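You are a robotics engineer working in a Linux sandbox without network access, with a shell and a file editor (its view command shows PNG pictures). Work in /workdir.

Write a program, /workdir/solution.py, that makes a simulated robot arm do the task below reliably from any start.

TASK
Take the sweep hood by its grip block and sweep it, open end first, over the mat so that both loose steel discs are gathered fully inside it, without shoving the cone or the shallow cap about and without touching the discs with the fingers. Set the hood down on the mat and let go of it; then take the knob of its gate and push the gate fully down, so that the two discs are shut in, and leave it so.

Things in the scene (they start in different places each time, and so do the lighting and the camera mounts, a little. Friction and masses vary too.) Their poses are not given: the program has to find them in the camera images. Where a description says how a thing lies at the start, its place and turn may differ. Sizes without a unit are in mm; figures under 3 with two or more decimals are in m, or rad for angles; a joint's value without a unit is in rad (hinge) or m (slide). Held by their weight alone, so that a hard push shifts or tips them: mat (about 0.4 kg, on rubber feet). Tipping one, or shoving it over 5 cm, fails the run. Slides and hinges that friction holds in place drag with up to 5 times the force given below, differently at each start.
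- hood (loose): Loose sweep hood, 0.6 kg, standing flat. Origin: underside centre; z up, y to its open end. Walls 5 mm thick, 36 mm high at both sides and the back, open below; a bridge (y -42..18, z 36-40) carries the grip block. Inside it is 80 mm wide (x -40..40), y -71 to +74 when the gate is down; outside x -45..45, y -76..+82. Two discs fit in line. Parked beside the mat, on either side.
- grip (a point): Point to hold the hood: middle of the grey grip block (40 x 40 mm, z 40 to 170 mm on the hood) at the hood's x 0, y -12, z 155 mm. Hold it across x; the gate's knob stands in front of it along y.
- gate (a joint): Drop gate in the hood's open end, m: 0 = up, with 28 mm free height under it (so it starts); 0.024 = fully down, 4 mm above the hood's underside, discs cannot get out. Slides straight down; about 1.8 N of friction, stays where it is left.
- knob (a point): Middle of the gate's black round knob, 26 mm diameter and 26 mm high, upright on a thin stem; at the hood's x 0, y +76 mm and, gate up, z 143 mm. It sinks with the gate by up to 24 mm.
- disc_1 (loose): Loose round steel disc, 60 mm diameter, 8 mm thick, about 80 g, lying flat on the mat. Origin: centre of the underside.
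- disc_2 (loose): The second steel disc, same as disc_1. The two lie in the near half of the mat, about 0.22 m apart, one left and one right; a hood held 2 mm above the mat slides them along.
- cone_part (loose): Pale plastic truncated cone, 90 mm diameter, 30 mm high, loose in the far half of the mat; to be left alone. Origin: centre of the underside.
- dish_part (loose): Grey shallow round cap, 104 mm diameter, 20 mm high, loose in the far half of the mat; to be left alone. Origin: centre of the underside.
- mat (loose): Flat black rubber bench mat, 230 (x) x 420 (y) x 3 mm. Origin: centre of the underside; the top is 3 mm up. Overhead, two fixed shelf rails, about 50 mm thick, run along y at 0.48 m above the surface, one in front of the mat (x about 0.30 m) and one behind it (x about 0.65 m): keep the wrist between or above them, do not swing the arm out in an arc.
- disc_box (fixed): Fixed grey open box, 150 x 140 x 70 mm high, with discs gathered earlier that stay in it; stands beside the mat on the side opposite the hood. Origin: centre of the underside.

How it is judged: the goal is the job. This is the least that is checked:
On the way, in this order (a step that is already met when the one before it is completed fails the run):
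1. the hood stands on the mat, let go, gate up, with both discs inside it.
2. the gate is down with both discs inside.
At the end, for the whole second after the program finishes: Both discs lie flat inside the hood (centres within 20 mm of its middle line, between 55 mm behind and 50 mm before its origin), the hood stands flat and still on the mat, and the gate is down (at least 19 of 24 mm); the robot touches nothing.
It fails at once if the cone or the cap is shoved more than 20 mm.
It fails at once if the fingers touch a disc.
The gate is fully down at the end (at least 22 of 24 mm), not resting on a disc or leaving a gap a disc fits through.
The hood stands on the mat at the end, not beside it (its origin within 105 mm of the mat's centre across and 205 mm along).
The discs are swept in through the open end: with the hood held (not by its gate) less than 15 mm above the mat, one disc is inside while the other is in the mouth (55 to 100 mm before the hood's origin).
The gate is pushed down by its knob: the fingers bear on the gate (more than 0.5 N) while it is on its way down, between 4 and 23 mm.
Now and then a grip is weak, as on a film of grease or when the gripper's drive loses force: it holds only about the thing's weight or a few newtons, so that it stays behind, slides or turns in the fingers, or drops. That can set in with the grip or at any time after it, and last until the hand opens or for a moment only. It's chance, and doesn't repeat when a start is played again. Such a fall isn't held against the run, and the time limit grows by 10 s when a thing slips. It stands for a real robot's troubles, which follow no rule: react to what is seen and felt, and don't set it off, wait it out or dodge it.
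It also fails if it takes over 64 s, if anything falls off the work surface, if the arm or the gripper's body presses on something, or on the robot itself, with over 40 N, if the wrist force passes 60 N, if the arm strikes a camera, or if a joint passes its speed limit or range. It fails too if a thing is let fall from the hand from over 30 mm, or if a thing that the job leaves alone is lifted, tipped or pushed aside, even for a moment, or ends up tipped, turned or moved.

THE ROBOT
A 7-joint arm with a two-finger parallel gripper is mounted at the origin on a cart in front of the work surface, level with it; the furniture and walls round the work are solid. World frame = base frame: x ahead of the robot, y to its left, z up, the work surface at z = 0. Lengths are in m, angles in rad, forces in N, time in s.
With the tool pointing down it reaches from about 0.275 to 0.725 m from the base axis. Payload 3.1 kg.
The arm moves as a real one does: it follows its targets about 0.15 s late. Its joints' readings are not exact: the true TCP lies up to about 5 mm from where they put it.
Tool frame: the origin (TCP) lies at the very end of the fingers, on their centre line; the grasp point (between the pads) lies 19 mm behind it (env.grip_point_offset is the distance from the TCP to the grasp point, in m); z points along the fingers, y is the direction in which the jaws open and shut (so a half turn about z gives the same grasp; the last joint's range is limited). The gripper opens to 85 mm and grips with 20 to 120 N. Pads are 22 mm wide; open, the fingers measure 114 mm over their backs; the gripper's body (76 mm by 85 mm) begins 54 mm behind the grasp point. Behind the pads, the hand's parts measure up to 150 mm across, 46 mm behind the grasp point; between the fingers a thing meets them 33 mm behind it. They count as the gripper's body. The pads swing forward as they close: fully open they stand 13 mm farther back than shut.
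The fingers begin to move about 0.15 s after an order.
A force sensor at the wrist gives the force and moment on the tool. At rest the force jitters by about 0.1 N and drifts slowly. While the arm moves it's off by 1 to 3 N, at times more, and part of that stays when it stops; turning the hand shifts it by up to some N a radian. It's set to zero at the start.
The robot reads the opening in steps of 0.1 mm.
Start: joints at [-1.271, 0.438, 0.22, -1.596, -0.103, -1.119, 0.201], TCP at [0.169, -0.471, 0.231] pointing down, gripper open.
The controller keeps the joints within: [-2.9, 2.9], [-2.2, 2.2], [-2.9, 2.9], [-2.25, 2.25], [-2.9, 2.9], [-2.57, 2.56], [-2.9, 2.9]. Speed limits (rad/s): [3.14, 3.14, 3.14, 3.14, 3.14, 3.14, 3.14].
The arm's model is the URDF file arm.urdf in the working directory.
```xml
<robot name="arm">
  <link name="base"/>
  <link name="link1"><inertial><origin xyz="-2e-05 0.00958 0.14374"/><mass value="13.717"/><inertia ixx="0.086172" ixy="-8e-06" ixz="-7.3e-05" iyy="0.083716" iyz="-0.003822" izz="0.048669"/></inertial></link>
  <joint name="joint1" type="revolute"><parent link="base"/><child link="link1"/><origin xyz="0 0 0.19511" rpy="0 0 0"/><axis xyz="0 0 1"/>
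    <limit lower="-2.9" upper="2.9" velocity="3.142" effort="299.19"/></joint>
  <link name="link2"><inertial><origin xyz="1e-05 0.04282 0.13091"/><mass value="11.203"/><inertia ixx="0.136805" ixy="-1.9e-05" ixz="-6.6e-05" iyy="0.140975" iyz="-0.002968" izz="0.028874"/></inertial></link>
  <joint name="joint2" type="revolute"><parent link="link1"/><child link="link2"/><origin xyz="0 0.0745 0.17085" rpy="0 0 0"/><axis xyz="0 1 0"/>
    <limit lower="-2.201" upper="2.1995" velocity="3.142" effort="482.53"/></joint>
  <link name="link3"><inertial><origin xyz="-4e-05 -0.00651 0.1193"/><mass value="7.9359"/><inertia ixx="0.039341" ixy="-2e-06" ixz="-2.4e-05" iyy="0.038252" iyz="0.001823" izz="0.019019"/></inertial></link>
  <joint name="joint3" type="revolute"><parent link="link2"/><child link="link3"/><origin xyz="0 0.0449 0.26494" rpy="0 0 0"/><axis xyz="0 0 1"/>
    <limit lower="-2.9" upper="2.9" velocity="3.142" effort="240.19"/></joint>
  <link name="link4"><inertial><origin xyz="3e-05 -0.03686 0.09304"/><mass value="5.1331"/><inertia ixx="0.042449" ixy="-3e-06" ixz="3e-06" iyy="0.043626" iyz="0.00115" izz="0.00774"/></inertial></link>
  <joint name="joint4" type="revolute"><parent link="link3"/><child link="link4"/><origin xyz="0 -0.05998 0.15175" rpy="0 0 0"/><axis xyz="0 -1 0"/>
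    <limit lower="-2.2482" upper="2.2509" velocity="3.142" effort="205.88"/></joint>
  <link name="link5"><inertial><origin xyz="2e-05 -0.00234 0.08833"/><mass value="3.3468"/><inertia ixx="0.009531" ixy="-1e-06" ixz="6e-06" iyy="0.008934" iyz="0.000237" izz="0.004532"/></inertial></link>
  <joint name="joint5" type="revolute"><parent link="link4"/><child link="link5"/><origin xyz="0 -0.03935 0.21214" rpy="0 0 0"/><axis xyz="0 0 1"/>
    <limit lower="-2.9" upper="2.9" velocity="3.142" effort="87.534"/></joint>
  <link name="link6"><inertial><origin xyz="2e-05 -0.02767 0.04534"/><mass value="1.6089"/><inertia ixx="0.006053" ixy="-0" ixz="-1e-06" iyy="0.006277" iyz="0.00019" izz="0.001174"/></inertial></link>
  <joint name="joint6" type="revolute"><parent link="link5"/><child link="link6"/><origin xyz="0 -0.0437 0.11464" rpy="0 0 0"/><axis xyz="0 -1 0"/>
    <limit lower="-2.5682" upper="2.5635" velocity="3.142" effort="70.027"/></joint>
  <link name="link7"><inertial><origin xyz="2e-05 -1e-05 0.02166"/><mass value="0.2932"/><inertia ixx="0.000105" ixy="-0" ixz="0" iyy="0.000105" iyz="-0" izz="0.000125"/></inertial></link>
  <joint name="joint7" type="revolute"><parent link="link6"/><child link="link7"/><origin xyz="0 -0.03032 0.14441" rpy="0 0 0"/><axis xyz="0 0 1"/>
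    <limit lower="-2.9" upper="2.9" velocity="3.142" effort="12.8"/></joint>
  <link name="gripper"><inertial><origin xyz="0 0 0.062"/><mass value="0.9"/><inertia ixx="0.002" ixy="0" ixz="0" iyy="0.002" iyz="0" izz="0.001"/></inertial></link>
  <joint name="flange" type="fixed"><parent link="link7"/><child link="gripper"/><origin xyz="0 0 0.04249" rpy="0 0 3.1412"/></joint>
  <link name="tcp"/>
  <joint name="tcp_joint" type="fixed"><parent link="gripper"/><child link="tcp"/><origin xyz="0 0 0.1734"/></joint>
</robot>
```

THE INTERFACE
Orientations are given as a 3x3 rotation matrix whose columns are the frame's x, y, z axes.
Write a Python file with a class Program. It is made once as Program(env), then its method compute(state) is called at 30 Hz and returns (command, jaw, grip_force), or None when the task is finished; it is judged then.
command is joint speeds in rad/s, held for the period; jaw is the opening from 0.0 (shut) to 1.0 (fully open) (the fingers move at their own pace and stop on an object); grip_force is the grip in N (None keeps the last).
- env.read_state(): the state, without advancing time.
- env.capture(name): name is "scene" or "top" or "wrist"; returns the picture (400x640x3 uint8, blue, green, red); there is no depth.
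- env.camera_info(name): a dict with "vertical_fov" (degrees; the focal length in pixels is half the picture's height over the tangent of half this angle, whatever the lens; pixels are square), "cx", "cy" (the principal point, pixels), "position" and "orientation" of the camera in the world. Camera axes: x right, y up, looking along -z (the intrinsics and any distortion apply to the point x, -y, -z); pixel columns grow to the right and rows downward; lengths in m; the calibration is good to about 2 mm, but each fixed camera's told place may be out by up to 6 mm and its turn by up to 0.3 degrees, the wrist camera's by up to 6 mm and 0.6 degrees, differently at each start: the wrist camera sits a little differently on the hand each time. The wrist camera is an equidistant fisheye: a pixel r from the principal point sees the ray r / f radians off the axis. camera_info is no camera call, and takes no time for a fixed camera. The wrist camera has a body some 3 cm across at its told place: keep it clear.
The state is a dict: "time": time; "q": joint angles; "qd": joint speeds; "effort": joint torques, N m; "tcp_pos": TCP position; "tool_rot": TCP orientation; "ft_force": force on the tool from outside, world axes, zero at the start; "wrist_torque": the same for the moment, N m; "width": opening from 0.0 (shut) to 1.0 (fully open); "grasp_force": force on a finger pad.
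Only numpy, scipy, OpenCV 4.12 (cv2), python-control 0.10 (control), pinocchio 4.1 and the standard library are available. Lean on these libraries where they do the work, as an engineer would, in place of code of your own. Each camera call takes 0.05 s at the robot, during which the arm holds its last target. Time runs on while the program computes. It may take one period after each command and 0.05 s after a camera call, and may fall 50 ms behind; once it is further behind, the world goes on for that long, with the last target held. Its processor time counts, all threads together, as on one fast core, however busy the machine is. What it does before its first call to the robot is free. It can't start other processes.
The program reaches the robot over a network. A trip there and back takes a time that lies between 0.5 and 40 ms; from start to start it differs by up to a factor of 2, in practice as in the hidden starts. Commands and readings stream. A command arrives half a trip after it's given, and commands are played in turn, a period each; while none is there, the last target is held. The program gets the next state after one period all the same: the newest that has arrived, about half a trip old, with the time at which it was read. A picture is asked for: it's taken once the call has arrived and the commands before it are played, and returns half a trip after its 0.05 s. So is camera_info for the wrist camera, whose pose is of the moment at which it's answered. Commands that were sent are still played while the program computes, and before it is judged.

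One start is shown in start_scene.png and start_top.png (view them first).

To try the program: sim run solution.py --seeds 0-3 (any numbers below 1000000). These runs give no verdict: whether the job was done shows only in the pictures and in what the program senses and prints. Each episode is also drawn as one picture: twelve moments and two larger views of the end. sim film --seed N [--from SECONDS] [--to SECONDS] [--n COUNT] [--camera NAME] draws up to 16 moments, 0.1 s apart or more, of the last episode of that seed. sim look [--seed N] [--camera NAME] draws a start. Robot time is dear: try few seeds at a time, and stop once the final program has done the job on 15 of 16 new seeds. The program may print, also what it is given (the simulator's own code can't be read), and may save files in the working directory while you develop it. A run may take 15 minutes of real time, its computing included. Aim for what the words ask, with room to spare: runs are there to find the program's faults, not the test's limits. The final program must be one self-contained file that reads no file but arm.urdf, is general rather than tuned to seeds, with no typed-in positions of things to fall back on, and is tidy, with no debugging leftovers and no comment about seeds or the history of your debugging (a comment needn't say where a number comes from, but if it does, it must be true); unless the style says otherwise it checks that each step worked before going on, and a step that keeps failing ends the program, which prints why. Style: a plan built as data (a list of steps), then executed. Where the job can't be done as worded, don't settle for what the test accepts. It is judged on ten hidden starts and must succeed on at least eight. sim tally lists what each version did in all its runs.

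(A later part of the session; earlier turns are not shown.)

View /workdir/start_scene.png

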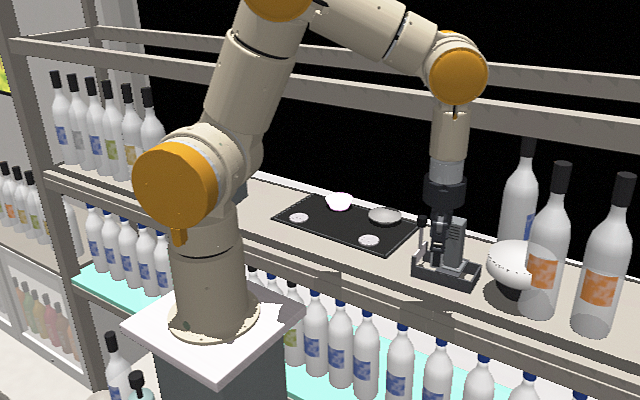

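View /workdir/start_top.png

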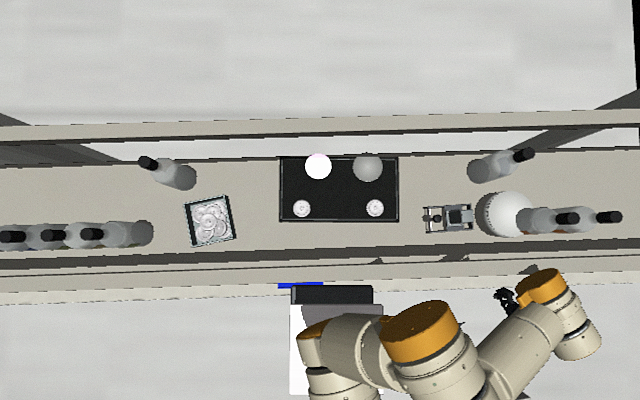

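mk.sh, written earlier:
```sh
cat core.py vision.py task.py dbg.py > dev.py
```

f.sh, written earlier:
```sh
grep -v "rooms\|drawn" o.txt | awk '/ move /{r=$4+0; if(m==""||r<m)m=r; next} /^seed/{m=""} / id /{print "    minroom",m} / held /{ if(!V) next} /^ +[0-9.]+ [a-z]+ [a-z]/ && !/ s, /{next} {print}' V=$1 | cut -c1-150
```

```bash
cd /workdir && cat core.py task.py
```

```bash
cd /workdir && cat vision.py dbg.py mk.sh f.sh mc.py lg.py; sim tally; ls data
```

```text
"""Sweep two discs into the hood, set it down on the mat and shut its gate.

The overhead camera finds things roughly and the wrist camera precisely, both by fitting outlines to edges.
The job is the list PLAN. A step that fails its check is tried again, after a fresh grip if the hood has slipped.
"""
from collections import deque, namedtuple
from itertools import product
from operator import itemgetter

import cv2
import numpy as np
import pinocchio as pin
from scipy.ndimage import map_coordinates
from scipy.optimize import least_squares

DT = 1 / 30
UP = np.array([0.0, 0.0, 1.0])

# ---------------------------------------------------------------- poses


def pose(p=(0, 0, 0), rotvec=(0, 0, 0)):
    return pin.SE3(pin.exp3(np.array(rotvec, float)), np.array(p, float))


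def flat(x, y, yaw, z=0.0):
    return pose((x, y, z), (0, 0, yaw))


def yaw_of(T):
    return np.arctan2(T.rotation[1, 0], T.rotation[0, 0])


def apply(T, points):
    return np.asarray(points, float) @ T.rotation.T + T.translation


def raised(T, dz):
    return pose((0, 0, dz)) * T


def between(A, B, spin, s):
    """The pose a share s of the way from A to B, turning by `spin` about the vertical on the way."""
    tilt = pin.log3(pin.exp3(-spin * UP) @ B.rotation @ A.rotation.T)
    rotation = pin.exp3(s * spin * UP) @ pin.exp3(s * tilt) @ A.rotation
    return pin.SE3(rotation, (1 - s) * A.translation + s * B.translation)


def ease(duration):
    """Minimum-jerk progress, one value per control period."""
    n = max(int(np.ceil(duration / DT)), 2)
    s = np.arange(1, n + 1) / n
    return s ** 3 * (10 - 15 * s + 6 * s * s)


# Tool pointing down, jaws across a frame's x, wrist camera on the frame's +y side.
TOOL_DOWN = pin.SE3(np.array([[0.0, 1, 0], [1, 0, 0], [0, 0, -1]]), np.zeros(3))


class StepFailed(Exception):
    pass


# ---------------------------------------------------------------- arm

# The fixed shelf rails: centre lines at x = RAIL_X - RAIL_SKEW * y, half sizes in x and z.
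RAIL_X, RAIL_SKEW, RAIL_Z = (0.300, 0.649), 0.036, 0.4845
RAIL_HALF = (0.0165, 0.024)
JOINT_RANGE = np.array([2.9, 2.2, 2.9, 2.25, 2.9, 2.56, 2.9])
PATH_LIMIT, GOAL_LIMIT = JOINT_RANGE - 0.01, JOINT_RANGE - 0.04
# Cylinders round the links: joint, ends in that joint's frame, radius.
LINK_CYLINDERS = [
    (2, (0, .045, .08), (0, .045, .265), .074), (3, (0, 0, 0), (0, 0, .15), .070),
    (4, (0, -.039, 0), (0, -.039, .212), .052), (5, (0, 0, 0), (0, 0, .115), .046),
    (6, (0, .11, 0), (0, -.063, 0), .047), (6, (0, -.03, 0), (0, -.03, .144), .034),
    (7, (0, 0, 0), (0, 0, .05), .040), (7, (0, 0, .05), (0, 0, .12), .100), (7, (0, 0, .12), (0, 0, .216), .075)]
TRANSIT_SPEED = np.array([1.0, 0.6, 1.0, 0.8, 2.0, 2.0, 2.0])
MEAN_JOINT_SPEED = np.array([0.6, 0.6, 0.6, 0.6, 0.8, 0.8, 1.2])
SWIVELS = np.arange(-0.3, 1.21, 0.05)
AMPLE_ROOM, LEAST_ROOM = 0.030, 0.012      # between the arm and a rail


class Arm:
    """Kinematics with joint 3 as the redundancy ("swivel"), and clearance from the rails."""

    def __init__(self):
        self.model = pin.buildModelFromUrdf("arm.urdf")
        self.data = self.model.createData()
        self.tcp = self.model.getFrameId("tcp")
        turn = np.linspace(0, 2 * np.pi, 24, endpoint=False)[:, None]
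        self.skin = []
        for joint, a, b, radius in LINK_CYLINDERS:
            a, b = np.array(a), np.array(b)
            length = np.linalg.norm(b - a)
            u = np.array([1.0, 0, 0])
            ring = radius * (np.cos(turn) * u + np.sin(turn) * np.cross((b - a) / length, u))
            self.skin.append((joint, np.vstack([p + ring for p in np.linspace(a, b, int(length / .015) + 2)])))

    def fk(self, q):
        pin.framesForwardKinematics(self.model, self.data, q)
        return self.data.oMf[self.tcp].copy()

    def ik(self, T, swivel, seed, limit=PATH_LIMIT):
        q = seed.copy()
        q[2] = swivel
        for _ in range(40):
            now = self.fk(q)
            error = np.r_[T.translation - now.translation, pin.log3(T.rotation @ now.rotation.T)]
            if np.abs(error).max() < 1e-5:
                return q if (np.abs(q) < limit).all() else None
            J = pin.computeFrameJacobian(self.model, self.data, q, self.tcp, pin.LOCAL_WORLD_ALIGNED)
            J[:, 2] = 0
            step = J.T @ np.linalg.solve(J @ J.T + 1e-5 * np.eye(6), error)
            q += step * min(1.0, 0.5 / np.abs(step).max())
        return None

    def seed(self, T, swivel, flipped):
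        """An elbow-up posture near T, with the wrist in its usual branch or rolled over."""
        bearing = np.arctan2(T.translation[1], T.translation[0])
        q = np.array([bearing - 0.7 * swivel, 0.6, swivel, -1.5, -0.6 * swivel, -1.1, 0.0])
        if flipped:
            q[4:6] = q[4] + np.pi, -q[5]
        spin = self.fk(q).rotation.T @ T.rotation
        q[6] = np.arctan2(spin[1, 0], spin[0, 0])
        return q

    def clearance(self, q):
        pin.forwardKinematics(self.model, self.data, q)
        points = np.vstack([apply(self.data.oMi[joint], skin) for joint, skin in self.skin])
        x = points[:, 0] + RAIL_SKEW * points[:, 1]
        dx = np.minimum(np.abs(x - RAIL_X[0]), np.abs(x - RAIL_X[1])) - RAIL_HALF[0]
        dz = np.abs(points[:, 2] - RAIL_Z) - RAIL_HALF[1]
        return (np.hypot(np.maximum(dx, 0), np.maximum(dz, 0)) + np.minimum(np.maximum(dx, dz), 0)).min()

    def posture(self, T, flipped, near=0.4, enough=AMPLE_ROOM):
        """(clearance, joints) at T: up to `enough` room to the rails first, swivel close to `near` second."""
        best = (-np.inf, -1.0, None)
        for swivel in SWIVELS:
            q = self.ik(T, swivel, self.seed(T, swivel, flipped), GOAL_LIMIT)
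            if q is not None:
                room = self.clearance(q)
                score = min(room, enough) - 0.004 * abs(swivel - near)
                if score > best[0]:
                    best = (score, room, q)
        return best[1:]

    def straight(self, start, T, flipped, speed, swivel=None):
        """Joint path that takes the tool to T on a straight line, at a mean speed of at most `speed`.

        The arm ends in its roomiest posture, or as close to `swivel` as is safe if that is given.
        """
        preference = (start[2], AMPLE_ROOM) if swivel is None else (swivel, LEAST_ROOM)
        goal = self.posture(T, flipped, *preference)[1]
        if goal is None:
            raise StepFailed("the pose is out of reach")
        here = self.fk(start)
        spin = yaw_of(T) - yaw_of(here)
        # Turn the way round that the last joint's range allows.
        spin += 2 * np.pi * np.round((start[6] - goal[6] - spin) / (2 * np.pi))
        distance = np.linalg.norm(T.translation - here.translation)
        duration = max(distance / speed, (np.abs(goal - start) / MEAN_JOINT_SPEED).max(), 0.3 + distance ** 0.5)
        path = [start]
        for s in ease(duration):
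            path.append(self.ik(between(here, T, spin, s), start[2] + s * (goal[2] - start[2]), path[-1]))
            if path[-1] is None:
                raise StepFailed("the way leads out of reach")
        DBG("   move %.1fs room %.0f q3 %.1f" % (duration, min(map(self.clearance, path[::3])) * 1000, goal[2]))
        if min(map(self.clearance, path[::3])) < 0:
            raise StepFailed("the way leads into a rail")
        return path[1:]

    def way_in(self, start, goal):
        """Joint path from in front of the rails, over the front one and down between them to `goal`."""
        here = self.fk(start)
        above = self.ik(pin.SE3(here.rotation, here.translation * (.75, .75, 0) + (0, 0, .56)), start[2], start)
        T = self.fk(goal)
        vias = [goal]
        for x, z, lean in ((T.translation[0], .42, .1), (.43, .57, .3)):
            via = pin.SE3(pin.exp3(np.array([0, -lean, 0])) @ T.rotation, np.array([x, T.translation[1], z]))
            vias.append(self.ik(via, 0.4, self.seed(via, 0.4, goal[5] > 0), limit=np.inf))
            if vias[-1] is None:
                raise StepFailed("no way over the front rail")
        knots = np.clip([start, above] + vias[::-1], -GOAL_LIMIT, GOAL_LIMIT)
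        stamps = np.r_[0, np.cumsum((np.abs(np.diff(knots, axis=0)) / TRANSIT_SPEED).max(axis=1))]
        times = np.arange(-0.5, stamps[-1] + 0.5, DT)
        window = np.hanning(17) / np.hanning(17).sum()
        return np.column_stack([np.convolve(np.interp(times, stamps, k), window, "valid") for k in knots.T])


# ---------------------------------------------------------------- the job

JAW_SPAN, KNOB_OPENING = 0.085, 0.055
BLOCK_WIDTH, KNOB_WIDTH = 0.040, 0.026
GRIP = pose((0, -0.012, 0.138)) * TOOL_DOWN     # the tool on the grip block, in the hood's frame
HOOD_FORCE, KNOB_FORCE = 90.0, 70.0
LOOK_RISE = 0.065                               # from the grip up to where the hood is looked at
CARRY_GAP, ENTRY_GAP, SWEEP_GAP = 0.013, 0.006, 0.0035      # the hood's height above the mat
GATE_STOP_FORCE = 15.0                          # well above the gate's friction of up to 9 N
FRONT_DISC_Y, BACK_DISC_Y = 0.023, -0.041       # where gathered discs lie in the hood
CONE_RADIUS, CAP_RADIUS = 0.045, 0.052
HOOD_CORNERS = np.array([(x, y, 0) for x in (-HOOD_HALF_WIDTH, HOOD_HALF_WIDTH) for y in (HOOD_BACK, HOOD_FRONT)])

Step = namedtuple("Step", "name action args holding tries", defaults=((), False, 1))

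PLAN = [
    Step("survey the bench", "survey", tries=3),
    Step("reach in between the rails", "reach_in"),
    Step("measure the mat and the discs", "measure", tries=2),
    Step("take the hood", "take_hood", tries=3),
    Step("lift the hood", "lift", (CARRY_GAP,), True, 6),
    Step("carry it to the end of the mat", "carry", ("arrival", CARRY_GAP, 0.12), True, 6),
    Step("turn its mouth to the discs", "carry", ("start", CARRY_GAP, 0.12), True, 6),
    Step("sweep in the first disc", "sweep", ("first", ENTRY_GAP), True, 6),
    Step("feel the height of the mat", "touch_mat", (), True, 6),
    Step("sweep in the second disc", "sweep", ("second", SWEEP_GAP), True, 6),
    Step("bring the hood wholly over the mat", "carry", ("park", SWEEP_GAP, 0.03), True, 6),
    Step("set the hood down", "touch_mat", (), True, 6),
    Step("let go", "let_go", tries=2),
    Step("check that both discs are inside", "inspect", tries=2),
    Step("push the gate down", "shut_gate", tries=4),
    Step("check the result", "inspect", tries=2),
]


def gap_to(hood, centre, radius):
    """Distance from the hood's footprint to a round thing."""
    p = hood.actInv(centre)[:2]
    return np.linalg.norm(p - np.clip(p, HOOD_CORNERS[0, :2], HOOD_CORNERS[-1, :2])) - radius


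def slips(x=(0,), y=(0,), z=(0,), pitch=(0,), roll=(0,), yaw=(0,)):
    """Ways the hood can sit in the jaws, as 4x4 matrices: shifted on the pads and turned about them."""
    pads = pose((0, -0.012, 0.155))
    return np.array([(pads * pose(move[:3], move[3:]) * pads.inverse()).homogeneous
                     for move in product(x, y, z, pitch, roll, yaw)])


# The stages of the search for the hood in the hand: poses to try, and the picture's blur.
IN_HAND_SEARCH = [
    (slips(y=np.linspace(-.003, .003, 5), z=np.linspace(-.015, .006, 15), pitch=np.linspace(-.036, .036, 7)), 1.8),
    (slips(x=np.linspace(-.002, .002, 5), roll=np.linspace(-.03, .03, 9), yaw=np.linspace(-.02, .02, 3)), 1.0),
    (slips(y=np.linspace(-.0015, .0015, 7), z=np.linspace(-.0015, .0015, 7), pitch=np.linspace(-.012, .012, 7)), 0.7)]


def slip_between(before, after):
    """How far the hood's ends have moved between two poses, in tolerances of 4 mm along and 2.5 mm up."""
    ends = HOOD_CORNERS * (0, 1, 0)
    return (np.abs(apply(before.inverse() * after, ends) - ends)[:, 1:] / (0.004, 0.0025)).max()


def tipped(hood, roll):
    """The hood rolled onto the lower edge of one side wall."""
    edge = pose((np.copysign(HOOD_HALF_WIDTH, roll), 0, 0))
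    return hood * edge * pose(rotvec=(0, roll, 0)) * edge.inverse()


class Program:
    """Runs PLAN. Each action is a generator that yields once per control period."""

    def __init__(self, env):
        self.env, self.arm = env, Arm()
        self.state = env.read_state()
        self.target = self.state["q"].copy()
        self.velocity = np.zeros(7)
        self.jaw, self.grip_force = 1.0, HOOD_FORCE
        self.forces = deque([self.state["ft_force"]], maxlen=5)
        self.wrist_info = env.camera_info("wrist")
        self.mount = self.tool().inverse() * pin.SE3(self.wrist_info["orientation"], self.wrist_info["position"])
        self.flipped = False        # whether the wrist works rolled over
        self.mat = self.hood = None
        self.discs, self.bystanders, self.stations = [], [], {}
        self.mat_level = MAT_TOP    # the hood's height, by the arm's readings, when it stands on the mat
        self.in_hand = None         # the hood in the tool frame while it is held
        self.sight_bias = None      # from the hood as fitted in the hand to the hood as it is
        self.shifts = 0             # how often the hood has shifted in the present grip
        self.lifted = False         # whether it has left its parking place
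        self.gate_pushed = False
        self.gate_due = GATE_TRAVEL - 0.002     # how far the gate must still go, at the least
        self.script = self.execute(PLAN)

    def compute(self, state):
        self.state = state
        self.forces.append(state["ft_force"])
        TICK(self)
        self.velocity = np.zeros(7)
        try:
            next(self.script)
        except StopIteration:
            END(self)
            return None
        return self.velocity, self.jaw, self.grip_force

    def execute(self, plan):
        for step in plan:
            for attempt in range(step.tries):
                try:
                    DBG("%.1f %s" % (self.state["time"], step.name))
                    if attempt and step.holding:
                        yield from self.secure_hood()
                    yield from getattr(self, step.action)(*step.args)
                    break
                except StepFailed as fault:
                    print(f"{self.state['time']:.1f} s, {step.name}: {fault}")
            else:
                print(f"Giving up: could not {step.name}.")
                return
        print("Done: both discs are shut in the hood.")

    # ------------------------------------------------------------ motion and sensing

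    def tool(self):
        return self.arm.fk(self.state["q"])

    def force(self, samples=5):
        return np.mean(list(self.forces)[-samples:], axis=0)

    def go_to(self, q):
        self.velocity, self.target = (q - self.target) / DT, q.copy()
        yield

    def wait(self, seconds):
        for _ in range(round(seconds / DT)):
            yield

    def settle(self):
        """Wait for the arm to catch up with its target."""
        yield from self.wait(0.25)
        for _ in range(12):
            if np.abs(self.state["qd"]).max() < 0.012:
                return
            yield

    def halt(self):
< truncated lines 334-442 >
...on))
        cone = find_rounds(view, self.mat, "cone", CONE_RADIUS, 0.030, 1, self.discs)
        cap = find_rounds(view, self.mat, "cap", CAP_RADIUS, 0.015, 1, self.discs + cone)
        self.bystanders = [(cone[0].translation, CONE_RADIUS), (cap[0].translation, CAP_RADIUS)]
        # The forearm lies to one side of the tool; rolling the wrist over puts it on the other.
        usual, rolled = (self.arm.posture(self.hood * GRIP, flipped)[0] for flipped in (False, True))
        self.flipped = usual < 0.02 and rolled > usual
        yield
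        DBG("   hood", self.hood.translation, yaw_of(self.hood), usual, rolled, self.flipped)

    def viewpoint(self, yaw):
        """A tool pose midway between the rails from which the whole mat shows."""
        return flat(np.mean(RAIL_X), self.mat.translation[1] + 0.08, yaw, 0.25) * TOOL_DOWN

    def first_viewpoint(self):
        return self.viewpoint(np.pi / 2 if self.flipped else -np.pi / 2)

    def reach_in(self):
        goal = self.arm.posture(self.first_viewpoint(), self.flipped)[1]
        if goal is None:
            raise StepFailed("the mat is out of reach")
        for q in self.arm.way_in(self.target, goal):
            yield from self.go_to(q)

    def measure(self):
        """Look from two sides, which fixes the wrist camera's mount along with the mat and the discs."""
        views = []
        for T in (self.first_viewpoint(), self.viewpoint(0.0)):
            if not self.arm.fk(self.target).isApprox(T, 1e-3):
                yield from self.move(T)
            yield from self.settle()
            views.append(self.look())
        self.target = self.state["q"].copy()    # at rest, the readings show where the arm's own target is
        discs = [search(views[0], disc_outline, grid(T, 0.03, 0.002), 1.0)[1] for T in self.discs]
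        shift = np.mean([new.translation - old.translation for new, old in zip(discs, self.discs)], axis=0)
        things = [(mat_outline, pose(shift) * self.mat, ON_PLANE)] + [(disc_outline, T, ROUND) for T in discs]
        (mat, *discs), correction = fit(views, things, MOUNT_ERROR, (12, 6, 3, 1.5))
        support = [views[0].support(disc_outline, T) for T in discs] + [v.support(mat_outline, mat) for v in views]
        DBG("   support", np.round(support, 2), correction.translation, pin.log3(correction.rotation))
        if min(support) < 0.45:
            raise StepFailed("the pictures do not agree on the mat and the discs")
        shift = np.mean([new.translation - old.translation for new, old in zip(discs, self.discs)], axis=0)
        self.bystanders = [(centre + shift, radius) for centre, radius in self.bystanders]
        self.mat, self.discs, self.hood = mat, discs, pose(shift) * self.hood
        self.mount = self.mount * correction
        self.lay_out_sweep()

    def lay_out_sweep(self):
        """The hood's stations along the line through the two discs, from the side on which it is parked."""
        first, second = (T.translation * (1, 1, 0) for T in self.discs)
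        ahead = (second - first) / np.linalg.norm(second - first)
        heading = np.arctan2(-ahead[0], ahead[1])
        # The run-up to the first disc slants in from one side if the arm needs that to clear the rails.
        run_up = pose((0, -HOOD_FRONT - DISC_RADIUS - 0.028, 0))
        starts = [flat(*first[:2], heading + slant) * run_up for slant in (0, 0.1, -0.1, 0.2, -0.2, 0.3, -0.3)]
        start = self.roomiest([raised(T, MAT_TOP) * GRIP for T in starts], 0.018) * GRIP.inverse()
        start = raised(start, -MAT_TOP)
        reverse = np.cos(heading - yaw_of(self.hood)) < 0
        # The second disc ends up three radii from the back wall, pushed on a little by the first.
        end = second - ahead * (HOOD_INNER_BACK + 3 * DISC_RADIUS - 0.003)
        margin = MAT_HALF[0] - HOOD_HALF_WIDTH - 0.008
        across, along, _ = self.mat.actInv(end)
        self.stations = {
            "arrival": start * flat(0, 0, np.pi * reverse),
            "start": start,
            "first": start * run_up.inverse() * pose((0, -FRONT_DISC_Y, 0)),
            "second": flat(*end[:2], heading),
            "park": self.mat * flat(np.clip(across, -margin, margin), along, 0 if ahead[1] > 0 else np.pi)}
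        way = [flat(*p[:2], heading) for p in np.linspace(first, end, 8)] + list(self.stations.values())
        gap = min(gap_to(T, centre, radius) for T in way for centre, radius in self.bystanders)
        DBG("   gap", gap, first, second, across, along, "slant", yaw_of(start) - heading)
        if gap < 0:
            raise StepFailed("the cone or the cap is in the way of the sweep")

    def locate_hood(self, spread, turn):
        """Look down on the standing hood and update its pose; returns the view."""
        yield from self.move(raised(self.hood * GRIP, LOOK_RISE))
        yield from self.settle()
        view = self.look()
        rough = search(view, hood_outline, grid(self.hood, spread, 0.004, turn, 0.05), 2.5)[1]
        rough = search(view, hood_outline, grid(rough, 0.004, 0.001, 0.04, 0.02), 1.0)[1]
        hood = fit([view], [(hood_outline, rough, RESTING)])[0][0]
        DBG("   hood", (self.hood.inverse() * hood).translation, pin.log3((self.hood.inverse() * hood).rotation), view.support(hood_outline, hood))
        DRAW(self, view, hood_outline, hood)
        if view.support(hood_outline, hood) < 0.55:
            raise StepFailed("the hood is not standing where it was expected")
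        x, y, _ = apply(hood, GRIP.translation)
        self.hood = flat(x, y, yaw_of(hood), self.hood.translation[2]) * pose(-GRIP.translation * (1, 1, 0))
        return view

    def sight_held_hood(self, view, expected):
        """The hood's pose in the tool frame as the picture shows it, or None if it is not near `expected`."""
        rough = view.tool * expected
        for moves, blur in IN_HAND_SEARCH:
            rough = search(view, hood_outline, rough.homogeneous @ moves, blur)[1]
        fits = [fit([view], [(hood_outline, T, IN_JAWS)], reaches=(3, 2, 1.5))[0][0]
                for T in (view.tool * expected, rough)]
        hood = max(fits, key=lambda T: view.support(hood_outline, T))
        DRAW(self, view, hood_outline, hood)
        DBG_D = (view.tool * expected).inverse() * hood
        DBG("   held", DBG_D.translation * 1000, pin.log3(DBG_D.rotation), "%.2f" % view.support(hood_outline, hood), self.force(), self.state["width"] * 85, self.state["grasp_force"], "z %.1f" % (1000 * ((view.tool * expected).translation[2] - self.mat_level)), (self.state["q"] - self.target) * 1000)
        return view.tool.inverse() * hood if view.support(hood_outline, hood) > 0.65 else None

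    def measure_slip(self, view):
        """(slip in tolerances, the hood's pose in the tool frame now); the slip is infinite if the grip has gone."""
        seen = self.sight_held_hood(view, self.in_hand * self.sight_bias.inverse())
        if seen is None or not self.grip_is_firm():
            return np.inf, None
        return slip_between(self.in_hand, seen * self.sight_bias), seen * self.sight_bias

    def check_grip(self):
        yield from self.settle()
        view = self.look()
        if self.measure_slip(view)[0] > 1:
            raise StepFailed("the hood has slipped")
        return view

    def check_disc(self, view, hood, y):
        """Make sure that a disc lies in the hood, near `y` on its middle line."""
        view.blockers.append((hood, HOOD_BOXES))
        rough = search(view, disc_outline, grid(hood * pose((0, y, 0)), (0.012, 0.024), 0.002), 1.0)[1]
        disc = fit([view], [(disc_outline, rough, ROUND)], reaches=(3, 1.5))[0][0]
        support = view.support(disc_outline, disc)
        DRAW(self, view, disc_outline, disc)
        DBG("   disc", hood.actInv(disc.translation) * 1000, support, len(view.visible(disc_outline, disc)))
        view.blockers.pop()
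        aside, ahead, _ = hood.actInv(disc.translation)
        if support < 0.6 or abs(aside) > 0.015 or abs(ahead - y) > 0.018:
            raise StepFailed("a disc does not show inside the hood")

    # ------------------------------------------------------------ handling the hood

    def take_hood(self, spread=0.016, turn=0.15):
        if self.jaw < 1:
            yield from self.let_go()
        yield from self.locate_hood(spread, turn)
        # Close to a rail the arm needs room: lean sideways, tipping the hood a little onto one edge.
        grips = [tipped(self.hood, side * roll) * GRIP for roll in np.arange(0, 0.051, 0.01) for side in (1, -1)]
        yield from self.descend(self.roomiest(grips, LEAST_ROOM), 0.05)
        yield from self.set_jaws(0.0, HOOD_FORCE)
        nominal = GRIP.inverse()
        seen = self.sight_held_hood(self.look(), nominal)
        if seen is None or not self.jaws_on(BLOCK_WIDTH):
            raise StepFailed("the jaws have not closed on the grip block")
        if not self.lifted:
            # Taken from the level bench the hood sits square in the jaws, whatever the fit says.
            square = nominal * pose((nominal.inverse() * seen).translation * (0, 1, 1))
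            self.sight_bias = seen.inverse() * square
            self.mat_level = (self.hood * GRIP * square).translation[2] + MAT_TOP
        self.in_hand, self.shifts = seen * self.sight_bias, 0

    def held_hood(self):
        return self.arm.fk(self.target) * self.in_hand

    def move_hood(self, hood, speed, guard=None):
        yield from self.move(hood * self.in_hand.inverse(), speed, guard)

    def lift(self, gap):
        """Bring the hood to `gap` above the mat's level where it is.

        The joints stick for some millimetres on a small move, so the target leads on until the arm follows.
        """
        def shortfall():
            return self.mat_level + gap - (self.tool() * self.in_hand).translation[2]

        dz = shortfall()
        if abs(dz) > 0.0016:
            lead = np.sign(dz)
            goal = raised(self.arm.fk(self.target), self.mat_level + gap - self.held_hood().translation[2])
            speed = np.clip(abs(dz) / 0.4, 0.012, 0.025)
            yield from self.creep(dz + 0.008 * lead, speed, lambda: lead * shortfall() < min(0.002, 0.7 * abs(dz)))
            yield from self.go_to(self.arm.ik(goal, self.target[2], self.target, np.inf))
            yield from self.check_grip()
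        self.lifted = True

    def carry(self, station, gap, speed):
        yield from self.lift(gap)
        hood, goal = self.held_hood(), raised(self.stations[station], self.mat_level + gap)
        turn = np.linalg.norm(pin.log3(hood.rotation.T @ goal.rotation))
        if turn > 0.01 or np.linalg.norm(goal.translation - hood.translation) > 0.001:
            # Turning the hand shifts the sideways force reading.
            yield from self.move_hood(goal, speed, self.force_guard(4.0, 6.0 + 6.0 * turn))
            yield from self.check_grip()

    def sweep(self, station, gap):
        yield from self.lift(gap)
        hood, goal = self.held_hood(), raised(self.stations[station], self.mat_level + gap)
        aside, behind, _ = goal.actInv(hood.translation)
        if abs(aside) > 0.002 or np.linalg.norm(pin.log3(hood.rotation.T @ goal.rotation)) > 0.01:
            yield from self.move_hood(goal * pose((0, behind, 0)), 0.03)
            yield from self.settle()
        yield from self.move_hood(goal, 0.08, self.force_guard(4.0, 6.0))
        view = yield from self.check_grip()
        self.check_disc(view, raised(view.tool * self.in_hand, -gap), FRONT_DISC_Y)

    def touch_mat(self):
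        contact = yield from self.press(self.held_hood().translation[2] - self.mat_level + 0.008, 2.5, 0.007)
        yield from self.check_grip()
        if contact is None:
            raise StepFailed("the hood has not met the mat")
        DBG("   level change", (contact * self.in_hand).translation[2] - self.mat_level)
        self.mat_level = (contact * self.in_hand).translation[2]

    def let_go(self):
        if self.in_hand is not None:
            hood = self.tool() * self.in_hand
            on_mat = (np.abs(self.mat.actInv(hood.translation)[:2]) < MAT_HALF).all()
            self.hood = flat(*hood.translation[:2], yaw_of(hood), self.mat_level - (0 if on_mat else MAT_TOP))
        self.in_hand = None
        yield from self.set_jaws(JAW_SPAN)
        if self.state["width"] < 0.9:
            raise StepFailed("the jaws do not open")
        yield from self.rise(0.05)

    def secure_hood(self):
        """After a fault: allow for a small shift or two in a firm grip, else put the hood down and take it afresh."""
        if self.in_hand is not None:
            slip, in_hand = self.measure_slip(self.look())
            if slip <= 1:
                return
            if slip < 2.5 and self.shifts < 2:
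                self.in_hand, self.shifts = in_hand, self.shifts + 1
                return
            if self.jaws_on(BLOCK_WIDTH):
                yield from self.press(self.held_hood().translation[2] - self.mat_level + MAT_TOP, 2.5, 0.009)
            yield from self.let_go()
        yield from self.take_hood((0.02, 0.06), 0.3)

    # ------------------------------------------------------------ the gate

    def inspect(self):
        view = yield from self.locate_hood(0.008, 0.05)
        self.check_disc(view, self.hood, FRONT_DISC_Y)
        yield from self.move(raised(self.hood * pose((0, -0.11, 0)) * GRIP, LOOK_RISE))
        yield from self.settle()
        self.check_disc(self.look(), self.hood, BACK_DISC_Y)

    def shut_gate(self):
        # Once pushed, the knob may be anywhere in its travel: the pads then reach lower, to span all of it.
        knob = self.hood * pose(KNOB - UP * (0.016 if self.gate_pushed else 0))
        grips = [knob * pose(rotvec=(lean, 0, 0)) * pose((0, 0, -0.016)) * TOOL_DOWN for lean in (0, 0.1, 0.2)]
        down = self.roomiest([raised(T, -GATE_TRAVEL) for T in grips], 0.02)
        self.jaw = KNOB_OPENING / JAW_SPAN
        yield from self.descend(raised(down, GATE_TRAVEL), 0.07, GATE_TRAVEL)
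        rest, top = self.force(), self.tool().translation[2]
        yield from self.set_jaws(0.0, KNOB_FORCE)
        DBG("   knob", self.state["width"] * 85, self.force() - rest)
        fault = None
        if not self.jaws_on(KNOB_WIDTH):
            fault = "the jaws have not closed on the knob"
        else:
            self.gate_pushed = True
            stop = yield from self.press(GATE_TRAVEL + 0.006, GATE_STOP_FORCE, 0.009, rest)
            if stop is None:
                self.gate_due, fault = 0.0, "the jaws have slid down the knob"
            else:
                DBG("   travel", top - stop.translation[2])
                self.gate_due -= max(top - stop.translation[2], 0.0)
                if self.gate_due > 0:
                    fault = "the gate has jammed before its stop"
        yield from self.set_jaws(KNOB_OPENING)
        yield from self.rise(0.09)
        self.jaw = 1.0
        if fault:
            raise StepFailed(fault)
```

```text


# ---------------------------------------------------------------- shapes

MAT_HALF, MAT_TOP = np.array([0.115, 0.210]), 0.003
DISC_RADIUS, DISC_HEIGHT = 0.030, 0.008
HOOD_HALF_WIDTH, HOOD_BACK, HOOD_FRONT, HOOD_INNER_BACK = 0.045, -0.076, 0.082, -0.071
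KNOB, KNOB_OUTLINE_RADIUS = np.array([0.0, 0.076, 0.143]), 0.0135
GATE_TRAVEL = 0.024
HOOD_BOXES = np.array([
    [(-45, -76, 0), (-40, 82, 36)], [(40, -76, 0), (45, 82, 36)], [(-45, -76, 0), (45, -71, 36)],
    [(-45, -42, 36), (45, 18, 40)], [(-19, -31, 40), (19, 7, 169)], [(-40, 74, 28), (40, 78, 60)],
    [(-13, 63, 131), (13, 89, 155)]]) / 1000
HAND_BOXES = np.array([[(-22, -80, -130), (22, 80, -88)], [(-20, -80, -130), (20, -25, -56)],
                       [(-20, 25, -130), (20, 80, -56)]]) / 1000


def hidden(eye, points, boxes):
    """Which points lie behind one of the axis-aligned boxes, seen from `eye`."""
    rays = (points - eye)[:, None, :]
    rays = np.where(np.abs(rays) < 1e-9, 1e-9, rays)
    t0, t1 = (boxes[:, 0] + 3e-4 - eye) / rays, (boxes[:, 1] - 3e-4 - eye) / rays
    enter, leave = np.minimum(t0, t1).max(axis=2), np.maximum(t0, t1).min(axis=2)
    return ((enter < leave) & (enter < 1) & (leave > 0)).any(axis=1)


# An outline has a row per edge point: position, tangent, and polarity (+1 brighter inside,
# -1 darker inside, 0 either). Closed outlines run anticlockwise as seen from the camera.

def line(a, b, spacing, polarity=0):
    a, b = np.array(a, float), np.array(b, float)
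    length = np.linalg.norm(b - a)
    n = max(int(length / spacing), 2)
    s = (np.arange(n)[:, None] + 0.5) / n
    return np.hstack([a + s * (b - a), np.tile([*(b - a) / length, polarity], (n, 1))])


def circle(centre, radius, polarity, axis=UP, n=36):
    u = np.cross(axis, (0, 1, 0))
    u /= np.linalg.norm(u)
    v = np.cross(axis, u)
    t = np.linspace(0, 2 * np.pi, n, endpoint=False)[:, None]
    return np.hstack([centre + radius * (np.cos(t) * u + np.sin(t) * v), np.cos(t) * v - np.sin(t) * u,
                      np.full((n, 1), polarity)])


def mat_outline(eye):
    corners = [(*MAT_HALF * s, MAT_TOP) for s in ((1, -1), (1, 1), (-1, 1), (-1, -1))]
    return np.vstack([line(corners[i - 1], corners[i], 0.012, -1) for i in range(4)])


def disc_outline(eye):
    rim = circle(UP * DISC_HEIGHT, DISC_RADIUS, 1)
    rim[(rim[:, :2] * (eye - rim[:, :3])[:, :2]).sum(axis=1) > 0, 2] = 0
    return rim


def hood_edges():
    # Two ends and the spacing of the points in mm, then the polarity, if any.
    edges = [((27.5, -38, 43), (27.5, 14, 43), 4, 1), ((26, 15, 43), (-26, 15, 43), 3, 1),     # the block's flange
             ((-27.5, 14, 43), (-27.5, -38, 43), 4, 1), ((15, 7.5, 45), (-15, 7.5, 45), 2.5, -1),
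             ((-38, 73.8, 60), (38, 73.8, 60), 4), ((-38, 78, 60), (38, 78, 60), 4)]           # the gate's top
    block = 19.3    # the grip block's half width at its rounded corners
    top = 150 + block
    for s in (-1, 1):
        for x, back in ((45 * s, -76), (40 * s, -71)):
            edges += [((x, back, 36), (x, -42, 36), 5), ((x, 18, 36), (x, 68, 36), 5), ((x, back, 0), (x, 70, 0), 8),
                      ((0, back, 36), (x, back, 36), 5), ((0, back, 0), (x, back, 0), 5)]
        edges += [((45 * s, -42, 40), (45 * s, 18, 40), 4), ((-45, 30 * s - 12, 40), (45, 30 * s - 12, 40), 3),
                  ((block * s, -28, top), (block * s, 4, top), 2),
                  ((-16, block * s - 12, top), (16, block * s - 12, top), 3 + s)]
        edges += [((block * s, y, 60), (block * s, y, 165), 8) for y in (-12 - block, -12 + block)]
    return np.vstack([line(*edge) for edge in edges]) * (1e-3, 1e-3, 1e-3, 1, 1, 1, 1)


HOOD_EDGES = hood_edges()


def hood_outline(eye):
    knob = circle(KNOB, KNOB_OUTLINE_RADIUS, -1, (eye - KNOB) / np.linalg.norm(eye - KNOB), n=24)
    return np.vstack([HOOD_EDGES[~hidden(eye, HOOD_EDGES[:, :3], HOOD_BOXES)], knob])


# ---------------------------------------------------------------- vision


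class View:
    """A picture with its camera. `tool` is the tool's pose for wrist pictures, else None."""

    def __init__(self, image, info, camera, tool=None, opening=0.0):
        self.grey = cv2.GaussianBlur(image.astype(np.float32).mean(axis=2), (0, 0), 0.7)
        self.focal = image.shape[0] / 2 / np.tan(np.radians(info["vertical_fov"]) / 2)
        self.centre = np.array([info["cx"], info["cy"]])
        self.camera, self.tool, self.gradients = camera, tool, {}
        pads = [[(-.014, y - .011, -.06), (.014, y + .011, -.002)] for y in (-opening / 2 - .009, opening / 2 + .009)]
        self.blockers = [] if tool is None else [(tool, np.vstack([HAND_BOXES, pads]))]

    def project(self, points, camera=None):
        camera = self.camera if camera is None else camera
        p = (points - camera.translation) @ camera.rotation * (1, -1, -1)
        if self.tool is None:
            return self.centre + self.focal * p[..., :2] / p[..., 2:]
        r = np.hypot(p[..., :1], p[..., 1:2]) + 1e-12
        return self.centre + self.focal * np.arctan2(r, p[..., 2:]) / r * p[..., :2]

    def inward(self, points, tangents):
        """Pixels of edge points and the edges' inward normals in the picture."""
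        uv = self.project(points)
        t = self.project(points + 1e-3 * tangents) - uv
        return uv, t[..., ::-1] * (1, -1) / (np.hypot(t[..., :1], t[..., 1:]) + 1e-9)

    def visible(self, shape, T):
        """The part of a shape's outline that shows, with the shape at T."""
        outline = shape(T.actInv(self.camera.translation))
        points = apply(T, outline[:, :3])
        uv = self.project(points)
        keep = ((uv > 5) & (uv < np.array(self.grey.shape[::-1]) - 6)).all(axis=1)
        for frame, boxes in self.blockers:
            keep &= ~hidden(frame.actInv(self.camera.translation), apply(frame.inverse(), points), boxes)
        return outline[keep]

    def scores(self, outline, poses, blur, knee=0.06):
        """Edge strength (0 to 1) for an outline at each pose; a relative contrast of `knee` counts half."""
        if len(outline) < 6:
            return np.zeros(len(poses))
        if blur not in self.gradients:
            log = cv2.GaussianBlur(np.log(self.grey + 15), (0, 0), blur)
            self.gradients[blur] = np.dstack(np.gradient(log)[::-1]) * np.float32(np.hypot(blur, 1))
        turns = poses[:, :3, :3].transpose(0, 2, 1)
        uv, normal = self.inward(outline[:, :3] @ turns + poses[:, None, :3, 3], outline[:, 3:6] @ turns)
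        g = cv2.remap(self.gradients[blur], uv.astype(np.float32), None, cv2.INTER_LINEAR)
        across = (g * normal).sum(axis=2)
        along = np.abs(g[..., 0] * normal[..., 1] - g[..., 1] * normal[..., 0])
        strength = np.maximum(np.where(outline[:, 6] == 0, np.abs(across), across * outline[:, 6]) - along, 0)
        return (strength / (strength + knee)).mean(axis=1)

    def match(self, outline, T, reach):
        """Edges within `reach` pixels of an outline: (which points have one, their pixels, their normals)."""
        uv, normal = self.inward(apply(T, outline[:, :3]), outline[:, 3:6] @ T.rotation.T)
        steps = np.arange(-reach - 1, reach + 1.01, 0.5)
        probes = uv[:, None] + steps[:, None] * normal[:, None]
        profile = map_coordinates(self.grey, [probes[..., 1], probes[..., 0]], order=1, mode="nearest")
        slope = profile[:, 2:] - profile[:, :-2]
        slope = np.where(outline[:, 6:] == 0, np.abs(slope), slope * outline[:, 6:])
        before, at, after = slope[:, :-2], slope[:, 1:-1], slope[:, 2:]
        steps = steps[2:-2]
        peak = (at >= before) & (at > after) & (at > 1.2 + 0.01 * profile[:, 2:-2])
        merit = peak * np.sqrt(np.abs(at)) * np.exp(-(steps / reach) ** 2)
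        pick = np.arange(len(uv)), merit.argmax(axis=1)
        bend = np.minimum(before[pick] - 2 * at[pick] + after[pick], -1e-6)
        offset = steps[pick[1]] + 0.25 * (before[pick] - after[pick]) / bend
        found = merit[pick] > 0
        return found, (uv + offset[:, None] * normal)[found], normal[found]

    def support(self, shape, T):
        """The share of a shape's visible outline that has an edge close by."""
        outline = self.visible(shape, T)
        return self.match(outline, T, 1.5)[0].mean() if len(outline) >= 6 else 0.0


def grid(T, shift, step, turn=0.0, turn_step=1.0):
    """Poses round T as 4x4 matrices: shifted along its x and y, and turned about its z."""
    axes = [np.arange(-int(half / d + 1e-6), int(half / d + 1e-6) + 1) * d
            for half, d in zip((*np.broadcast_to(shift, 2), turn), (step, step, turn_step))]
    x, y, a = (values.ravel() for values in np.meshgrid(*axes))
    moves = np.tile(np.eye(4), (len(x), 1, 1))
    moves[:, 0, 3], moves[:, 1, 3] = x, y
    moves[:, 0, 0] = moves[:, 1, 1] = np.cos(a)
    moves[:, 1, 0], moves[:, 0, 1] = np.sin(a), -np.sin(a)
    return T.homogeneous @ moves


def search(view, shape, poses, blur, knee=0.06):
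    """(score, pose) of the best of some neighbouring poses."""
    scores = view.scores(view.visible(shape, pin.SE3(poses[len(poses) // 2])), poses, blur, knee)
    return scores.max(), pin.SE3(poses[scores.argmax()])


def peaks(poses, scores, count, apart):
    """The `count` best poses that lie `apart` from one another, each as (score, pose)."""
    found = []
    for _ in range(count):
        best = scores.argmax()
        found.append((scores[best], pin.SE3(poses[best])))
        scores = scores * (np.linalg.norm(poses[:, :2, 3] - poses[best, :2, 3], axis=1) > apart)
    return found


# How far a fit may move a thing along and about its own axes (standard deviations).
ON_PLANE = np.array([.02, .02, 0, 0, 0, .2])
ROUND = np.array([.02, .02, 0, 0, 0, 0])
RESTING = np.array([.02, .02, .003, .01, .01, .2])
IN_JAWS = np.array([.003, .01, .01, .05, .015, .015])
MOUNT_ERROR = np.array([.003, .003, .003, .005, .005, .005])


def fit(views, things, camera_error=np.zeros(6), reaches=(4, 2.5, 1.5)):
    """Fit the poses of things, given as (shape, pose, freedom), to the edges in the views.

    Returns the poses and the correction to the camera's mount, which is zero unless `camera_error` frees it.
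    """
    spread = np.array([freedom for _, _, freedom in things] + [camera_error])
    free = spread > 0
    told = [view.camera for view in views]

    def unpack(x):
        d = np.zeros(spread.shape)
        d[free] = x * spread[free]
        return [T * pose(e[:3], e[3:]) for (_, T, _), e in zip(things, d)], pose(d[-1, :3], d[-1, 3:])

    def residuals(x, matches):
        poses, mount = unpack(x)
        return np.concatenate([((views[v].project(apply(poses[i], points), told[v] * mount) - uv) * normal).sum(axis=1)
                               for v, i, points, uv, normal in matches] + [0.7 * x])

    x = np.zeros(free.sum())
    for reach in reaches:
        poses, mount = unpack(x)
        matches = []
        for v, view in enumerate(views):
            view.camera = told[v] * mount
            for i, (shape, _, _) in enumerate(things):
                outline = view.visible(shape, poses[i])
                if len(outline):
                    found, uv, normal = view.match(outline, poses[i], reach)
                    matches.append((v, i, outline[found, :3], uv, normal))
        x = least_squares(residuals, x, args=(matches,), loss="cauchy", f_scale=reach / 3, max_nfev=8).x
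    poses, mount = unpack(x)
    for view, camera in zip(views, told):
        view.camera = camera * mount
    return poses, mount


def find_mat(view):
    """The mat in the overhead picture."""
    poses = grid(flat(np.mean(RAIL_X), 0, 0), (0.14, 0.2), 0.012, 0.16, 0.04)
    mat = pin.SE3(poses[view.scores(mat_outline(None)[::2], poses, 2.0, knee=0.5).argmax()])
    score, mat = search(view, mat_outline, grid(mat, 0.015, 0.003, 0.05, 0.0125), 1.0, knee=0.5)
    if score < 0.2:
        raise StepFailed("the mat is not in sight")
    return mat


def find_rounds(view, mat, name, radius, height, count, avoid=()):
    """The poses of `count` bright round things of one size on the mat, away from those in `avoid`."""
    poses = grid(raised(mat, MAT_TOP), MAT_HALF - 0.02, 0.004)
    scores = view.scores(circle(UP * height, radius, 1, n=24), poses, 1.0)
    for T in avoid:
        scores[np.linalg.norm(poses[:, :3, 3] - T.translation, axis=1) < radius + DISC_RADIUS] = 0
    found = peaks(poses, scores, count, 2 * radius)
    if found[-1][0] < 0.35:
        raise StepFailed(f"the {name} is not in sight")
    return [T for _, T in found]


def find_hood(view, mat):
    """The hood in the overhead picture: try every heading round each dark spot that may be its knob."""
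    spots = grid(flat(np.mean(RAIL_X), 0, 0), (0.18, 0.6), 0.004)
    spots = spots[np.abs(apply(mat.inverse(), spots[:, :3, 3])[:, 1]) > MAT_HALF[1] - 0.05]
    roundness = view.scores(circle(UP * KNOB[2], KNOB_OUTLINE_RADIUS, -1, n=12), spots, 0.7, knee=0.15)
    to_knob = pose(-KNOB * (1, 1, 0)).homogeneous
    found = []
    for _, spot in peaks(spots, roundness, 25, 0.01):
        trials = [search(view, hood_outline, grid(spot * flat(0, 0, heading), 0, 1, 0.8, 0.04) @ to_knob, 0.7)
                  for heading in np.arange(4) * np.pi / 2]
        rough = max(trials, key=itemgetter(0))[1]
        found.append(search(view, hood_outline, grid(rough, 0.006, 0.002, 0.06, 0.03), 0.5))
        if found[-1][0] > 0.5:
            break
    score, hood = max(found, key=itemgetter(0))
    if score < 0.4:
        raise StepFailed("the hood is not in sight")
    return hood
import pickle, hashlib
np.set_printoptions(precision=4, suppress=True, linewidth=200)
LOG, SHOTS, PK = [], [], [np.zeros(3)]
def DBG(*a):
    if PK[0].any(): print("   peak", PK[0].round(1)); PK[0] = np.zeros(3)
    print(*a)
def PEAK(c): PK[0] = np.where(abs(c) > abs(PK[0]), c, PK[0])
def TICK(s):
    LOG.append((s.state, s.target.copy(), s.jaw))
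    if 24 < s.state["time"] < 28 and len(LOG) % 3 == 0 and DUMP: print("T %.2f" % s.state["time"], s.state["tcp_pos"], s.state["q"], s.state["effort"].round(0), "%.0f" % (1000*s.arm.clearance(s.state["q"])))
DUMP = False
def SHOT(s, im): SHOTS.append([im, s.state, s.mount.homogeneous, []])
def DRAW(s, v, sh, T): SHOTS[-1][3].append(v.project(apply(T, v.visible(sh, T)[:, :3])))
def END(s):
    h = hashlib.md5(s.env.camera_info('top')['position'].tobytes()).hexdigest()[:6]
    print('id', h); pickle.dump((LOG, SHOTS, s.wrist_info), open(f'data/r_{h}.pkl', 'wb'))
cat core.py vision.py task.py dbg.py > dev.py
cat core.py vision.py task.py | grep -vE '^\s*(DBG|DBG_D|TICK|END|PEAK|SHOT|DRAW)[( ]' > solution.py
grep -v "rooms\|drawn" o.txt | awk '/ move /{r=$4+0; if(m==""||r<m)m=r; next} /^seed/{m=""} / id /{print "    minroom",m} / held /{ if(!V) next} /^ +[0-9.]+ [a-z]+ [a-z]/ && !/ s, /{next} {print}' V=$1 | cut -c1-150
exec(open('core.py').read()+open('vision.py').read()+open('task.py').read())
import sys
def DBG(*a):pass
np.set_printoptions(precision=3,suppress=True,linewidth=200)
rng=np.random.default_rng(int(sys.argv[1]));U=rng.uniform;A=Arm();res=[]
q0=np.array([-1.2706,  0.4453,  0.2206, -1.6017, -0.1017, -1.1194,  0.2013])
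for it in range(200):
    p=Program.__new__(Program);p.arm=A;side=rng.choice([-1,1])
    p.hood=flat(U(.40,.55),U(.31,.45),U(-.36,.36)) if side>0 else flat(U(.385,.55),-U(.29,.42),U(-.36,.36))
    p.mat=flat(U(.535,.555),U(-.01,.01),U(-.05,.05));p.bystanders=[(np.array([1.,0,0]),.05)]
    p.discs=[p.mat*pose((U(-.083,-.04),s*U(.1,.135),.003)) for s in (side,-side)]
    if hasattr(p,'choose_wrist'): p.choose_wrist()
    else:
        u,r=(A.posture(p.hood*GRIP,f)[0] for f in (0,1));p.flipped=u<.02 and r>u
    p.lay_out_sweep();rooms={};name='in'
    try:
        P=A.way_in(q0,A.posture(p.first_viewpoint(),p.flipped)[1]);rooms['in']=min(map(A.clearance,P[::2]));q=P[-1]
        def mv(n,T,sw=None):
            global q,name
            name=n;P=A.straight(q,T,p.flipped,.2,sw);q=P[-1];rooms[n]=min(map(A.clearance,P[::3]))
        def vert(n,dz):
            global q,name
            name=n;q=A.ik(raised(A.fk(q),dz),q[2],q,PATH_LIMIT)
            if q is None: raise StepFailed('ik')
            rooms[n]=A.clearance(q)
        mv('v',p.viewpoint(0));mv('look',raised(p.hood*GRIP,LOOK_RISE))
        g=p.roomiest([tipped(p.hood,r*s)*GRIP for r in np.arange(0,.051,.01) for s in (1,-1)],LEAST_ROOM)
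        sw=A.posture(g,p.flipped,q[2])[1][2];mv('hov',raised(g,.05),sw);mv('grip',g,sw);vert('lift',.017)
        S=lambda n,z:raised(p.stations[n],z)*GRIP
        mv('arr',S('arrival',.015));mv('start',S('start',.015));vert('low',-.008);mv('first',S('first',.008));vert('t',-.008);vert('u',.006)
        mv('second',S('second',.006));mv('park',S('park',.006));vert('sd',-.005);mv('rise',raised(A.fk(q),.05),q[2])
        H=raised(p.stations['park'],.003);mv('l2',raised(H*GRIP,LOOK_RISE));mv('l3',raised(H*pose((0,-.11,0))*GRIP,LOOK_RISE))
        for low in (0,.016):
            gs=[H*pose(KNOB-UP*low)*pose(rotvec=(l,0,0))*pose((0,0,-.016))*TOOL_DOWN for l in LEANS] if 'LEANS' in globals() else [H*pose(KNOB-UP*low)*pose(rotvec=(l,0,0))*pose((0,0,-.016))*TOOL_DOWN for l in (0,.1,.2)]
            d=p.roomiest([raised(T,-.024) for T in gs],.02);sw=A.posture(d,p.flipped,q[2])[1][2]
            mv('kh',raised(d,.094),sw);mv('k',raised(d,.024),sw);vert('push%d'%(low>0),-.024);mv('kr',raised(A.fk(q),.09),q[2])
        n=min(rooms,key=rooms.get);r=rooms[n]
    except StepFailed as e: n,r=name+' '+str(e),-1
    res.append(r)
    if r<.008: print(n,round(r*1000),p.flipped,p.hood.translation[:2],round(yaw_of(p.hood),2),p.stations['start'].translation[:2],p.stations['park'].translation[:2])
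print(np.percentile(res,[0,5,25,50]))
import pickle,sys,numpy as np
from core import *
np.set_printoptions(precision=1,suppress=True,linewidth=200)
L,S,_=pickle.load(open(f'data/r_{sys.argv[1]}.pkl','rb'));A=Arm()
for st,q,j in L[::int(sys.argv[4]) if len(sys.argv)>4 else 1]:
    if float(sys.argv[2])<st['time']<float(sys.argv[3]): print('%.2f'%st['time'],A.fk(q).translation*1000,st['tcp_pos']*1000,st['ft_force'],(st['q']-q)*1000,'%.1f %.0f'%(st['width']*85,st['grasp_force']))
versions 1-2: 18 runs
version 3, probe.py: 2 runs, on seeds 0,14; peak wrist force 4 N, highest fall 0 mm, largest shift of a thing to be left alone 0 mm
version 4, dev.py: 1 runs, on seeds 0; peak wrist force 30 N, highest fall 0 mm, largest shift of a thing to be left alone 5 mm
version 5, dev.py: 2 runs, on seeds 14-15; peak wrist force 29 N, highest fall 0 mm, largest shift of a thing to be left alone 0 mm
version 6, dev.py: 4 runs, on seeds 1-4; peak wrist force 25 N, highest fall 0 mm, largest shift of a thing to be left alone 0 mm
version 7, dev.py: 6 runs, on seeds 3-8; peak wrist force 26 N, highest fall 0 mm, largest shift of a thing to be left alone 0 mm
version 8, emu.py: 2 runs, on seeds 9-10; peak wrist force 25 N, highest fall 0 mm, largest shift of a thing to be left alone 0 mm
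version 9, solution.py: 8 runs, on seeds 100-107; peak wrist force 27 N, highest fall 3 mm, largest shift of a thing to be left alone 0 mm
version 10, dev.py: 3 runs, on seeds 105-107; peak wrist force 27 N, highest fall 0 mm, largest shift of a thing to be left alone 0 mm
version 11, emu.py: 1 runs, on seeds 107; peak wrist force 22 N, highest fall 6 mm, largest shift of a thing to be left alone 0 mm
version 12, solution.py as it stands: 9 runs, on seeds 107,200-207; peak wrist force 26 N, highest fall 0 mm, largest shift of a thing to be left alone 0 mm
version 13, emu.py: 1 runs, on seeds 207; peak wrist force 18 N, highest fall 0 mm, largest shift of a thing to be left alone 4 mm
version 14, dev.py: 1 runs, on seeds 200; peak wrist force 32 N, highest fall 0 mm, largest shift of a thing to be left alone 15 mm
r_2a25c0.pkl
r_32c93e.pkl
r_361052.pkl
r_3831a3.pkl
r_4fa947.pkl
r_5c8fef.pkl
r_749adf.pkl
r_86ff3d.pkl
r_943dfa.pkl
r_a0654f.pkl
r_a4f224.pkl
r_a5a0ff.pkl
r_abadf0.pkl
r_b0775c.pkl
r_b199a7.pkl
r_c8882d.pkl
r_dded3d.pkl
r_f66568.pkl
s_2a25c0.pkl
s_32c93e.pkl
s_361052.pkl
s_3831a3.pkl
s_4fa947.pkl
s_749adf.pkl
s_943dfa.pkl
s_9ed4c4.pkl
s_a0654f.pkl
s_a5a0ff.pkl
s_abadf0.pkl
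s_b199a7.pkl
s_bb6eee.pkl
s_d61710.pkl
s_dded3d.pkl
s_f66568.pkl
w_32c93e.pkl
w_dded3d.pkl
```

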